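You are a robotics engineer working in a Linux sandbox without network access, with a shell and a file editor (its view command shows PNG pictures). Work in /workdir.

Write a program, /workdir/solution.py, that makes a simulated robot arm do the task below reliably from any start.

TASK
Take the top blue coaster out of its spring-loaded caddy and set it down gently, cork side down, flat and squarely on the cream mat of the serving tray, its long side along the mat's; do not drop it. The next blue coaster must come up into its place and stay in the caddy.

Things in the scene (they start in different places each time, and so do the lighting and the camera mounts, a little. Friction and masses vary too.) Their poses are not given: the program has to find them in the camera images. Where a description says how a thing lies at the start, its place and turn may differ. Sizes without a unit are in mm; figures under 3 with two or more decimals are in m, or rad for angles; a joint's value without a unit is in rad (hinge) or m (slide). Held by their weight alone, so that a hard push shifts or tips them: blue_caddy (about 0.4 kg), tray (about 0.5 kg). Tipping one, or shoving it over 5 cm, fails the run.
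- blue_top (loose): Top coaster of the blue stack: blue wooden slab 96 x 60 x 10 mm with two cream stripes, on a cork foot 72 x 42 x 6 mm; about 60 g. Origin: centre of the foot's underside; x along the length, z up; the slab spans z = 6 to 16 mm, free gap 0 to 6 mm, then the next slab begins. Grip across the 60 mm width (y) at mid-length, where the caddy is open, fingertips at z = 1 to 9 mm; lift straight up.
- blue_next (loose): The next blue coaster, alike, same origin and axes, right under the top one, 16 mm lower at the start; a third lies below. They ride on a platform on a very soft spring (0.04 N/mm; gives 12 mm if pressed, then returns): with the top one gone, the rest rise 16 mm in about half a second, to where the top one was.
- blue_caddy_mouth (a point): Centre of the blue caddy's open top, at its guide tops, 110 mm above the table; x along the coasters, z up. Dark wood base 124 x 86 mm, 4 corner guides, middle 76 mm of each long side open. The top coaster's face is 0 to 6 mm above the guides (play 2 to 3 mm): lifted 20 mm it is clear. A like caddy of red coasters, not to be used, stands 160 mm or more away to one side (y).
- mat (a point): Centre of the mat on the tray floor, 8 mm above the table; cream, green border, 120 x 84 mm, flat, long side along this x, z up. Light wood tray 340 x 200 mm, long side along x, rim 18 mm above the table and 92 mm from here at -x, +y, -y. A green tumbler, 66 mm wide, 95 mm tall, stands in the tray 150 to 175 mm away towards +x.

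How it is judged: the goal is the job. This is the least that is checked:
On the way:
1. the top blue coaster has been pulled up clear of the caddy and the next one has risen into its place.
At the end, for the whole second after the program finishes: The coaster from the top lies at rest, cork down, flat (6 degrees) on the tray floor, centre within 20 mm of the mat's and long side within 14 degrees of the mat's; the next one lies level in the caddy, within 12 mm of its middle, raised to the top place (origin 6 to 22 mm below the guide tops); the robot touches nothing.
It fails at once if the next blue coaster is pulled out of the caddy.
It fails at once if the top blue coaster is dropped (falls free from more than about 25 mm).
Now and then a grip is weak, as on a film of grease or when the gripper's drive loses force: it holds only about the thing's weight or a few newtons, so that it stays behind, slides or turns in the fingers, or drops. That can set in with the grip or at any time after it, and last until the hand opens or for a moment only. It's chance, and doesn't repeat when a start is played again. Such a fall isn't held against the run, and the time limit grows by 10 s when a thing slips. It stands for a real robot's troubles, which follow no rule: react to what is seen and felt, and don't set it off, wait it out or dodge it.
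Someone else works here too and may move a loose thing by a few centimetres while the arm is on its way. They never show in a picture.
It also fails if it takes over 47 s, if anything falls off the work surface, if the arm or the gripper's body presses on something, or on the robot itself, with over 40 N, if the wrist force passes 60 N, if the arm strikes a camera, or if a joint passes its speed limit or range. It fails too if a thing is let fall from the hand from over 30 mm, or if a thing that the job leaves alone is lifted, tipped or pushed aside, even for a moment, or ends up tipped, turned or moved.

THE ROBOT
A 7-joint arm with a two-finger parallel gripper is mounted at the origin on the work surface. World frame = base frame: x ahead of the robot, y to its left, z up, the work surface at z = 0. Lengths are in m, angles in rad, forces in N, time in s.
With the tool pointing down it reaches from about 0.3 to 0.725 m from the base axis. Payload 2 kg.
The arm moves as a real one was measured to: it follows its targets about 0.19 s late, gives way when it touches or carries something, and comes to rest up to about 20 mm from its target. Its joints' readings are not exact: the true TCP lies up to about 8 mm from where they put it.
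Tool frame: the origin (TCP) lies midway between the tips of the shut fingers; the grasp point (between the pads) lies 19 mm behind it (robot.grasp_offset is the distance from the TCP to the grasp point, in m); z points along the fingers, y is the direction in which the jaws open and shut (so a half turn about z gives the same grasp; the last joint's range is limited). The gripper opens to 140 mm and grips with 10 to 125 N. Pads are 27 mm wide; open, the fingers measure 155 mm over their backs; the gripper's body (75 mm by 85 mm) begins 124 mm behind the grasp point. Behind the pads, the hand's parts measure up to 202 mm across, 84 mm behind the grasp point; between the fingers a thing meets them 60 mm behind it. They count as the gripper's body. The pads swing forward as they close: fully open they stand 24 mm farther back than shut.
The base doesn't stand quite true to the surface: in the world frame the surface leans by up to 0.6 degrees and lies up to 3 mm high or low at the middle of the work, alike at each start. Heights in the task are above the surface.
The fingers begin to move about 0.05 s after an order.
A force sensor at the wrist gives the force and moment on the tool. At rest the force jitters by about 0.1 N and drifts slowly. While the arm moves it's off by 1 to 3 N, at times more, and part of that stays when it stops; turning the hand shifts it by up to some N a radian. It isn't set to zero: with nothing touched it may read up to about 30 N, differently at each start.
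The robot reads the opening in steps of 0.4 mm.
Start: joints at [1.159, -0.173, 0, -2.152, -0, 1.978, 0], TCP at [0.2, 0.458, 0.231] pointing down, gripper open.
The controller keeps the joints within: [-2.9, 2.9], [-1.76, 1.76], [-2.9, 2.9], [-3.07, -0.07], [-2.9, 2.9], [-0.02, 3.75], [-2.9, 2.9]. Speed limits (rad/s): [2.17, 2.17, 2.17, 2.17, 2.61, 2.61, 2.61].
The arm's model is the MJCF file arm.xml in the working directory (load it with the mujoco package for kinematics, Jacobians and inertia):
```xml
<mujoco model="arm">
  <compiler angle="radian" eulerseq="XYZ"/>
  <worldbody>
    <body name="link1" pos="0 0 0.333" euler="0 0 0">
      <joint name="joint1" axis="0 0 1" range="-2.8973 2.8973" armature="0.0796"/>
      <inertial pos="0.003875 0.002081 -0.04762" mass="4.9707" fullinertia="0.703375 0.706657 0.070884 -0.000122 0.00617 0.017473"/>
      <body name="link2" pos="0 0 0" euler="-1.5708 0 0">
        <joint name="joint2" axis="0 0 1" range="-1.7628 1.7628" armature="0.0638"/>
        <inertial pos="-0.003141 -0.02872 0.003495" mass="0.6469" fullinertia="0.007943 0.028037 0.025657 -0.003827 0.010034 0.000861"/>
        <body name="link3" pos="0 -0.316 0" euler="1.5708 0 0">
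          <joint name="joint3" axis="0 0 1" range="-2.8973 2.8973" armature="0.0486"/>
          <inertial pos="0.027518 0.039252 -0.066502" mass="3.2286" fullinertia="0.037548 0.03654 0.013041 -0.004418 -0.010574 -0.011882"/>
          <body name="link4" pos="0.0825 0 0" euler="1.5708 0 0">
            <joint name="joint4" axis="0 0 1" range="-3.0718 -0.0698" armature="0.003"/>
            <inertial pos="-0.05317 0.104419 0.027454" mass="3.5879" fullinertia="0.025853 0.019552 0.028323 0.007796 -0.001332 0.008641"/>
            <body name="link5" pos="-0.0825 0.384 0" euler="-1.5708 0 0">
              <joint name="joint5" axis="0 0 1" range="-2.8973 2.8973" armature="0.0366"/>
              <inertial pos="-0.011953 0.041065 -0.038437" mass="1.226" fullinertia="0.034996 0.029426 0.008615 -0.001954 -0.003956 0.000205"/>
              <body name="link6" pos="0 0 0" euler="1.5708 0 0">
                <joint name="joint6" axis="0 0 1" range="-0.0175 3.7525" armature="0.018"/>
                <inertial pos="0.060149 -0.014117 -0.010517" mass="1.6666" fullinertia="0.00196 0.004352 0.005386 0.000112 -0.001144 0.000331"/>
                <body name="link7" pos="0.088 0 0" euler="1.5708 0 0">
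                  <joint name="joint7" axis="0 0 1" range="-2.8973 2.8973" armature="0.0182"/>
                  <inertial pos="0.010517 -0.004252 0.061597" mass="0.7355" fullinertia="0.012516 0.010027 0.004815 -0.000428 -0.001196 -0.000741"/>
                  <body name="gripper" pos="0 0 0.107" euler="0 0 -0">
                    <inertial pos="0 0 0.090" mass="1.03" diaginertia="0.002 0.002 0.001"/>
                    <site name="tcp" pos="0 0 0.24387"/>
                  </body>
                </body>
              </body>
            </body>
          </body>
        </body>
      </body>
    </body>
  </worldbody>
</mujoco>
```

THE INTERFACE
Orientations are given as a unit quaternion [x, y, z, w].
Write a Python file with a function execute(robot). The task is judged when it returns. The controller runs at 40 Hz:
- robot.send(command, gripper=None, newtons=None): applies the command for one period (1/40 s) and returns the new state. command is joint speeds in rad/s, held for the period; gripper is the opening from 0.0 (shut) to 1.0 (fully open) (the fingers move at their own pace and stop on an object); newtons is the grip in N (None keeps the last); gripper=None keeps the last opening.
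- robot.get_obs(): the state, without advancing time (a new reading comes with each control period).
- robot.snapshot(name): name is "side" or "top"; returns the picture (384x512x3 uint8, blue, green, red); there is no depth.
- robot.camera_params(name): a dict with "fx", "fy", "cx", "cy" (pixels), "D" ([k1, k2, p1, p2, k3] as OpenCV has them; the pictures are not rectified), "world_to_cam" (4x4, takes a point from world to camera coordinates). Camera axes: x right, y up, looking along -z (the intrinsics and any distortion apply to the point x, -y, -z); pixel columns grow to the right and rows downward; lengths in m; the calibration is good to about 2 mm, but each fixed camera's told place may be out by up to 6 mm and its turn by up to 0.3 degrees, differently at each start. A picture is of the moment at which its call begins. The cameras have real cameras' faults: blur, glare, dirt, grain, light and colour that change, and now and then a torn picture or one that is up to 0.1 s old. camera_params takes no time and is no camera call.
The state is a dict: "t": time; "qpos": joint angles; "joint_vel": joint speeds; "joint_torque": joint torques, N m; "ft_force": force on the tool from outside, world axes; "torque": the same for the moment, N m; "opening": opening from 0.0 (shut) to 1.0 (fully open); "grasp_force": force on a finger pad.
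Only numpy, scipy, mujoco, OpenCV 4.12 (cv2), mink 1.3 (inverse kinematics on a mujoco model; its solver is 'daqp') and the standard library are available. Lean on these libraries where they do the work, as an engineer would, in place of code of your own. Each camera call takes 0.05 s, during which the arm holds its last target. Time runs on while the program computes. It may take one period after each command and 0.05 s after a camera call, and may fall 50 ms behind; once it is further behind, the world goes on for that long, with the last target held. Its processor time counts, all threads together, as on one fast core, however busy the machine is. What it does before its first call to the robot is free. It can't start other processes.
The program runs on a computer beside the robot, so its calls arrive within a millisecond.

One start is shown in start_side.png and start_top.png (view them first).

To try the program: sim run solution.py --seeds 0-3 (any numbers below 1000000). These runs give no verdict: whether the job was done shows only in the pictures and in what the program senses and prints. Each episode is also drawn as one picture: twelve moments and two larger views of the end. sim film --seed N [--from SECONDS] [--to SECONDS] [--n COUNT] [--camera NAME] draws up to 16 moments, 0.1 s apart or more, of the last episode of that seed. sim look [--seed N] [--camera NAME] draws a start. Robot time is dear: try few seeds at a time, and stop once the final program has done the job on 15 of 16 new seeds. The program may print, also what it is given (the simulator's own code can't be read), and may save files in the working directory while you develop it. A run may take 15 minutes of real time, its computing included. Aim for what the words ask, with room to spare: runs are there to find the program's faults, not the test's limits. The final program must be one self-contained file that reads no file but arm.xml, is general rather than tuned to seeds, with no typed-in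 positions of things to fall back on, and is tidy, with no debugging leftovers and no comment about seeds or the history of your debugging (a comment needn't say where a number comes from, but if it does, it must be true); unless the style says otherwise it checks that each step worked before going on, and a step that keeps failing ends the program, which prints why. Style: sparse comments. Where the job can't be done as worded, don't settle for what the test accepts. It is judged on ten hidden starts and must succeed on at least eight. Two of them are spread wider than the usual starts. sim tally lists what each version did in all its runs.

View /workdir/start_side.png

View /workdir/start_top.png

```bash
cd /workdir; ls -la; sim --help; sim run --help; sim look --help; sim film --help; nproc; python -V
```

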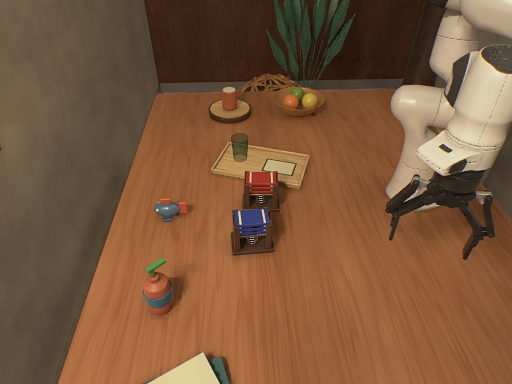

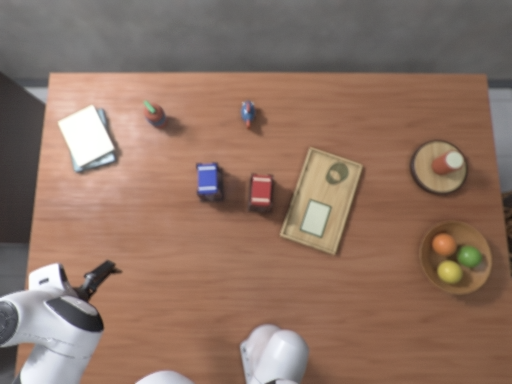

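```text
total 496
drwxr-xr-x  3 agent agent   4096 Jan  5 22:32 .
drwxr-xr-x 23 root  root    4096 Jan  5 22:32 ..
-rw-r--r--  1 agent agent   2537 Jan  1  1970 arm.xml
drwxr-xr-x  2 agent agent   4096 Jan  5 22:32 pics
-rw-r--r--  1 agent agent 266670 Jan  1  1970 start_side.png
-rw-r--r--  1 agent agent 219185 Jan  1  1970 start_top.png
usage: sim [-h] {run,look,film,tally} ...

positional arguments:
  {run,look,film,tally}

options:
  -h, --help            show this help message and exit
usage: sim run [-h] [--seeds SEEDS] [--film] program

positional arguments:
  program

options:
  -h, --help     show this help message and exit
  --seeds SEEDS
  --film
usage: sim look [-h] [--seed SEED] [--camera CAMERA]

options:
  -h, --help       show this help message and exit
  --seed SEED
  --camera CAMERA
usage: sim film [-h] [--seed SEED] [--from START] [--to STOP] [--n N]
                [--camera CAMERA]

options:
  -h, --help       show this help message and exit
  --seed SEED
  --from START
  --to STOP
  --n N
  --camera CAMERA
4
Python 3.13.15
```

```bash
cd /workdir; mkdir -p dev data; cat > dev/cap.py <<'E'
import numpy as np, pickle, os, time
def execute(robot):
    d={'obs':robot.get_obs(),'go':robot.grasp_offset}
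    for c in ('side','top'):
        d[c]=[robot.snapshot(c) for _ in range(5)]
        d[c+'_p']=robot.camera_params(c)
    print(d['obs'],d['side_p'],d['top_p'],d['go'], [a for a in dir(robot) if not a.startswith('_')])
    pickle.dump(d,open('data/cap_%d.pkl'%(time.time()*1000),'wb'))
E
time sim run dev/cap.py --seeds 0-3; ls data pics; sim look --seed 5; sim tally
```

```text
seed 0: ran (1.8 s)
  peaks (forces smoothed over 0.04 s; joint_speed as a share of its limit): {'wrist_N': 0.03, 'joint_speed': 0.0}
  printed:
    {'t': 0.0, 'qpos': array([ 1.15899622e+00, -1.71530769e-01,  6.72783275e-06, -2.15266127e+00,
           -1.32032142e-07,  1.97845348e+00,  6.60371800e-06]), 'joint_vel': array([-0.00257539, -0.00137097, -0.00225908, -0.00039483,  0.00109766,
            0.00367767,  0.00038229]), 'joint_torque': array([-7.31091060e-02, -2.58066767e+01, -2.42264534e-01,  2.42041078e+01,
            6.43073167e-01,  2.66373750e+00, -3.76753205e-03]), 'ft_force': array([  4.65655939,   9.06110181, -15.18443823]), 'torque': array([ 0.21233637, -0.27628813, -0.10087413]), 'grasp_force': 0.0, 'opening': 0.999842857142857} {'fx': 368.848, 'fy': 368.73066666666665, 'cx': 257.58, 'cy': 191.2493333333333, 'D': array([ 7.630e-03, -4.988e-02, -9.000e-05, -4.700e-04,  3.309e-02]), 'world_to_cam': array([[-0.99760224,  0.06592654,  0.02105875,  0.52509302],
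           [-0.02467246, -0.62306629,  0.78177981, -0.02491401],
           [ 0.06466104,  0.77938571,  0.62319889, -1.27415563],
           [ 0.        ,  0.        ,  0.        ,  1.        ]])} {'fx': 345.86400000000003, 'fy': 345.44000000000005, 'cx': 254.45999999999998, 'cy': 193.212, 'D': array([-5.351e-02,  6.217e-02,  3.000e-05,  8.800e-04, -2.040e-02]), 'world_to_cam': array([[-0.0256184 , -0.99966549,  0.00355176,  0.06374977],
           [ 0.97897029, -0.02436842,  0.20254224, -0.53669033],
           [-0.20238793,  0.00866588,  0.97926709, -1.12586996],
           [ 0.        ,  0.        ,  0.        ,  1.        ]])} 0.0188 ['PlanningError', 'camera_params', 'get_obs', 'grasp_offset', 'send', 'snapshot']
seed 1: ran (1.8 s)
  peaks (forces smoothed over 0.04 s; joint_speed as a share of its limit): {'wrist_N': 0.03, 'joint_speed': 0.0}
  printed:
    {'t': 0.0, 'qpos': array([ 1.15900041e+00, -1.71526931e-01,  8.86790272e-07, -2.15266544e+00,
            1.05112855e-06,  1.97846456e+00, -1.67488468e-06]), 'joint_vel': array([-0.00219797, -0.00041247,  0.00266501,  0.00183793,  0.00142163,
            0.0017186 ,  0.00112171]), 'joint_torque': array([-7.19557364e-02, -2.57980945e+01, -2.38138774e-01,  2.42143240e+01,
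            6.50718051e-01,  2.66703366e+00, -3.90190569e-03]), 'ft_force': array([ 1.3800684 , -8.5589325 , -3.91337368]), 'torque': array([-0.09192589,  0.03095471, -0.1097017 ]), 'grasp_force': 0.0, 'opening': 0.999842857142857} {'fx': 368.848, 'fy': 368.73066666666665, 'cx': 257.58, 'cy': 191.2493333333333, 'D': array([ 7.630e-03, -4.988e-02, -9.000e-05, -4.700e-04,  3.309e-02]), 'world_to_cam': array([[-0.99520655,  0.09695144, -0.01281988,  0.52000019],
           [-0.07091506, -0.62516562,  0.77726379,  0.0065325 ],
           [ 0.0673423 ,  0.77444713,  0.62904424, -1.29596889],
           [ 0.        ,  0.        ,  0.        ,  1.        ]])} {'fx': 345.86400000000003, 'fy': 345.44000000000005, 'cx': 254.45999999999998, 'cy': 193.212, 'D': array([-5.351e-02,  6.217e-02,  3.000e-05,  8.800e-04, -2.040e-02]), 'world_to_cam': array([[-0.04019626, -0.99918486, -0.00372472,  0.08695626],
           [ 0.97683118, -0.04008066,  0.21022462, -0.53140854],
           [-0.21020255,  0.00481182,  0.97764602, -1.14565869],
           [ 0.        ,  0.        ,  0.        ,  1.        ]])} 0.0188 ['PlanningError', 'camera_params', 'get_obs', 'grasp_offset', 'send', 'snapshot']
seed 2: ran (1.8 s)
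  peaks (forces smoothed over 0.04 s; joint_speed as a share of its limit): {'wrist_N': 0.03, 'joint_speed': 0.0}
  printed:
    {'t': 0.0, 'qpos': array([ 1.15900605e+00, -1.71526788e-01,  3.58057501e-06, -2.15266166e+00,
           -3.50570843e-06,  1.97846792e+00,  1.11640772e-06]), 'joint_vel': array([ 0.00161442,  0.00061729,  0.0014251 , -0.00227641,  0.00110302,
            0.00040169,  0.00032391]), 'joint_torque': array([-7.32639316e-02, -2.58059719e+01, -2.50965499e-01,  2.42040142e+01,
            6.45424343e-01,  2.66431996e+00, -1.30505012e-02]), 'ft_force': array([ -0.34716479,  -3.32666846, -13.00977587]), 'torque': array([ 0.12772166,  0.17296342, -0.0483995 ]), 'grasp_force': 0.0, 'opening': 0.999842857142857} {'fx': 368.848, 'fy': 368.73066666666665, 'cx': 257.58, 'cy': 191.2493333333333, 'D': array([ 7.630e-03, -4.988e-02, -9.000e-05, -4.700e-04,  3.309e-02]), 'world_to_cam': array([[-0.99851486,  0.05401427,  0.00710796,  0.5428416 ],
           [-0.02875646, -0.63336032,  0.77332255, -0.02227681],
           [ 0.04627236,  0.77196966,  0.63397296, -1.30162317],
           [ 0.        ,  0.        ,  0.        ,  1.        ]])} {'fx': 345.86400000000003, 'fy': 345.44000000000005, 'cx': 254.45999999999998, 'cy': 193.212, 'D': array([-5.351e-02,  6.217e-02,  3.000e-05,  8.800e-04, -2.040e-02]), 'world_to_cam': array([[-0.10526684, -0.99440763,  0.0085064 ,  0.10793378],
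           [ 0.97293574, -0.10121689,  0.20772863, -0.53338599],
           [-0.20570594,  0.03014312,  0.97814951, -1.15254732],
           [ 0.        ,  0.        ,  0.        ,  1.        ]])} 0.0188 ['PlanningError', 'camera_params', 'get_obs', 'grasp_offset', 'send', 'snapshot']
seed 3: ran (1.8 s)
  peaks (forces smoothed over 0.04 s; joint_speed as a share of its limit): {'wrist_N': 0.03, 'joint_speed': 0.0}
  printed:
    {'t': 0.0, 'qpos': array([ 1.15900199e+00, -1.71527541e-01, -6.02735660e-07, -2.15266213e+00,
            6.68821895e-06,  1.97846235e+00,  2.43711731e-06]), 'joint_vel': array([ 2.67211532e-04,  1.12666376e-03, -6.30932951e-04, -1.67548704e-03,
           -1.47385272e-04, -1.81084985e-03, -1.26647059e-05]), 'joint_torque': array([-6.45507963e-02, -2.58023071e+01, -2.46484845e-01,  2.41961765e+01,
            6.45201222e-01,  2.66930127e+00, -2.11077099e-03]), 'ft_force': array([ 4.25278686, -0.06107078,  0.31127196]), 'torque': array([-9.42897796e-05, -5.80139416e-02, -3.12391645e-02]), 'grasp_force': 0.0, 'opening': 0.999842857142857} {'fx': 368.848, 'fy': 368.73066666666665, 'cx': 257.58, 'cy': 191.2493333333333, 'D': array([ 7.630e-03, -4.988e-02, -9.000e-05, -4.700e-04,  3.309e-02]), 'world_to_cam': array([[-0.99772517,  0.06651314,  0.01097666,  0.51070709],
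           [-0.03123998, -0.60047703,  0.79903154, -0.04292048],
           [ 0.05973733,  0.79687097,  0.60118892, -1.28818564],
           [ 0.        ,  0.        ,  0.        ,  1.        ]])} {'fx': 345.86400000000003, 'fy': 345.44000000000005, 'cx': 254.45999999999998, 'cy': 193.212, 'D': array([-5.351e-02,  6.217e-02,  3.000e-05,  8.800e-04, -2.040e-02]), 'world_to_cam': array([[ 2.30350229e-02, -9.99734510e-01, -5.44574638e-04,
             6.48915095e-02],
           [ 9.84141247e-01,  2.25798965e-02,  1.75943613e-01,
            -5.20864473e-01],
           [-1.75884605e-01, -4.58880352e-03,  9.84400096e-01,
            -1.16467776e+00],
           [ 0.00000000e+00,  0.00000000e+00,  0.00000000e+00,
             1.00000000e+00]])} 0.0188 ['PlanningError', 'camera_params', 'get_obs', 'grasp_offset', 'send', 'snapshot']
4 run
data:
cap_1799188361041.pkl
cap_1799188361105.pkl
cap_1799188361153.pkl
cap_1799188361245.pkl

pics:
picture: /workdir/pics/look_1.png
version 1, dev/cap.py: 4 runs, on seeds 0-3; peak wrist force 0 N, highest fall 0 mm, largest shift of a thing to be left alone 0 mm
The program as it stands hasn't run.

real	0m6.709s
user	0m0.015s
sys	0m0.011s
```

```bash
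cd /workdir; cat > dev/v.py <<'E'
import pickle,glob,cv2,numpy as np
fs=sorted(glob.glob('data/cap_*'))
rows=[];z=[]
for f in fs:
    d=pickle.load(open(f,'rb'))
    rows.append(np.hstack([d['side'][0],d['top'][0]]))
    r=[]
    for c in('side','top'):
        im=np.median(d[c],0).astype(np.uint8)
        h=cv2.cvtColor(im,cv2.COLOR_BGR2HSV)
        m=cv2.inRange(h,(108,110,60),(130,255,255))
        m=cv2.dilate(m,np.ones((5,5)))
        n,l,s,ce=cv2.connectedComponentsWithStats(m)
        k=1+np.argmax(s[1:,4]);u,v=ce[k].astype(int)
        w=36 if c=='side' else 24
        for i in (d[c][0],im):
            r.append(cv2.resize(i[v-w:v+w,u-w:u+w],(400,400),interpolation=cv2.INTER_CUBIC))
    z.append(np.hstack(r))
cv2.imwrite('pics/a.png',np.vstack(rows));cv2.imwrite('pics/b.png',np.vstack(z))
E
python dev/v.py; python -c "
import cv2;print(cv2.imread('pics/look_1.png').shape)"
```

View /workdir/pics/a.png

View /workdir/pics/b.png

View /workdir/pics/look_1.png

```text
(384, 512, 3)
```

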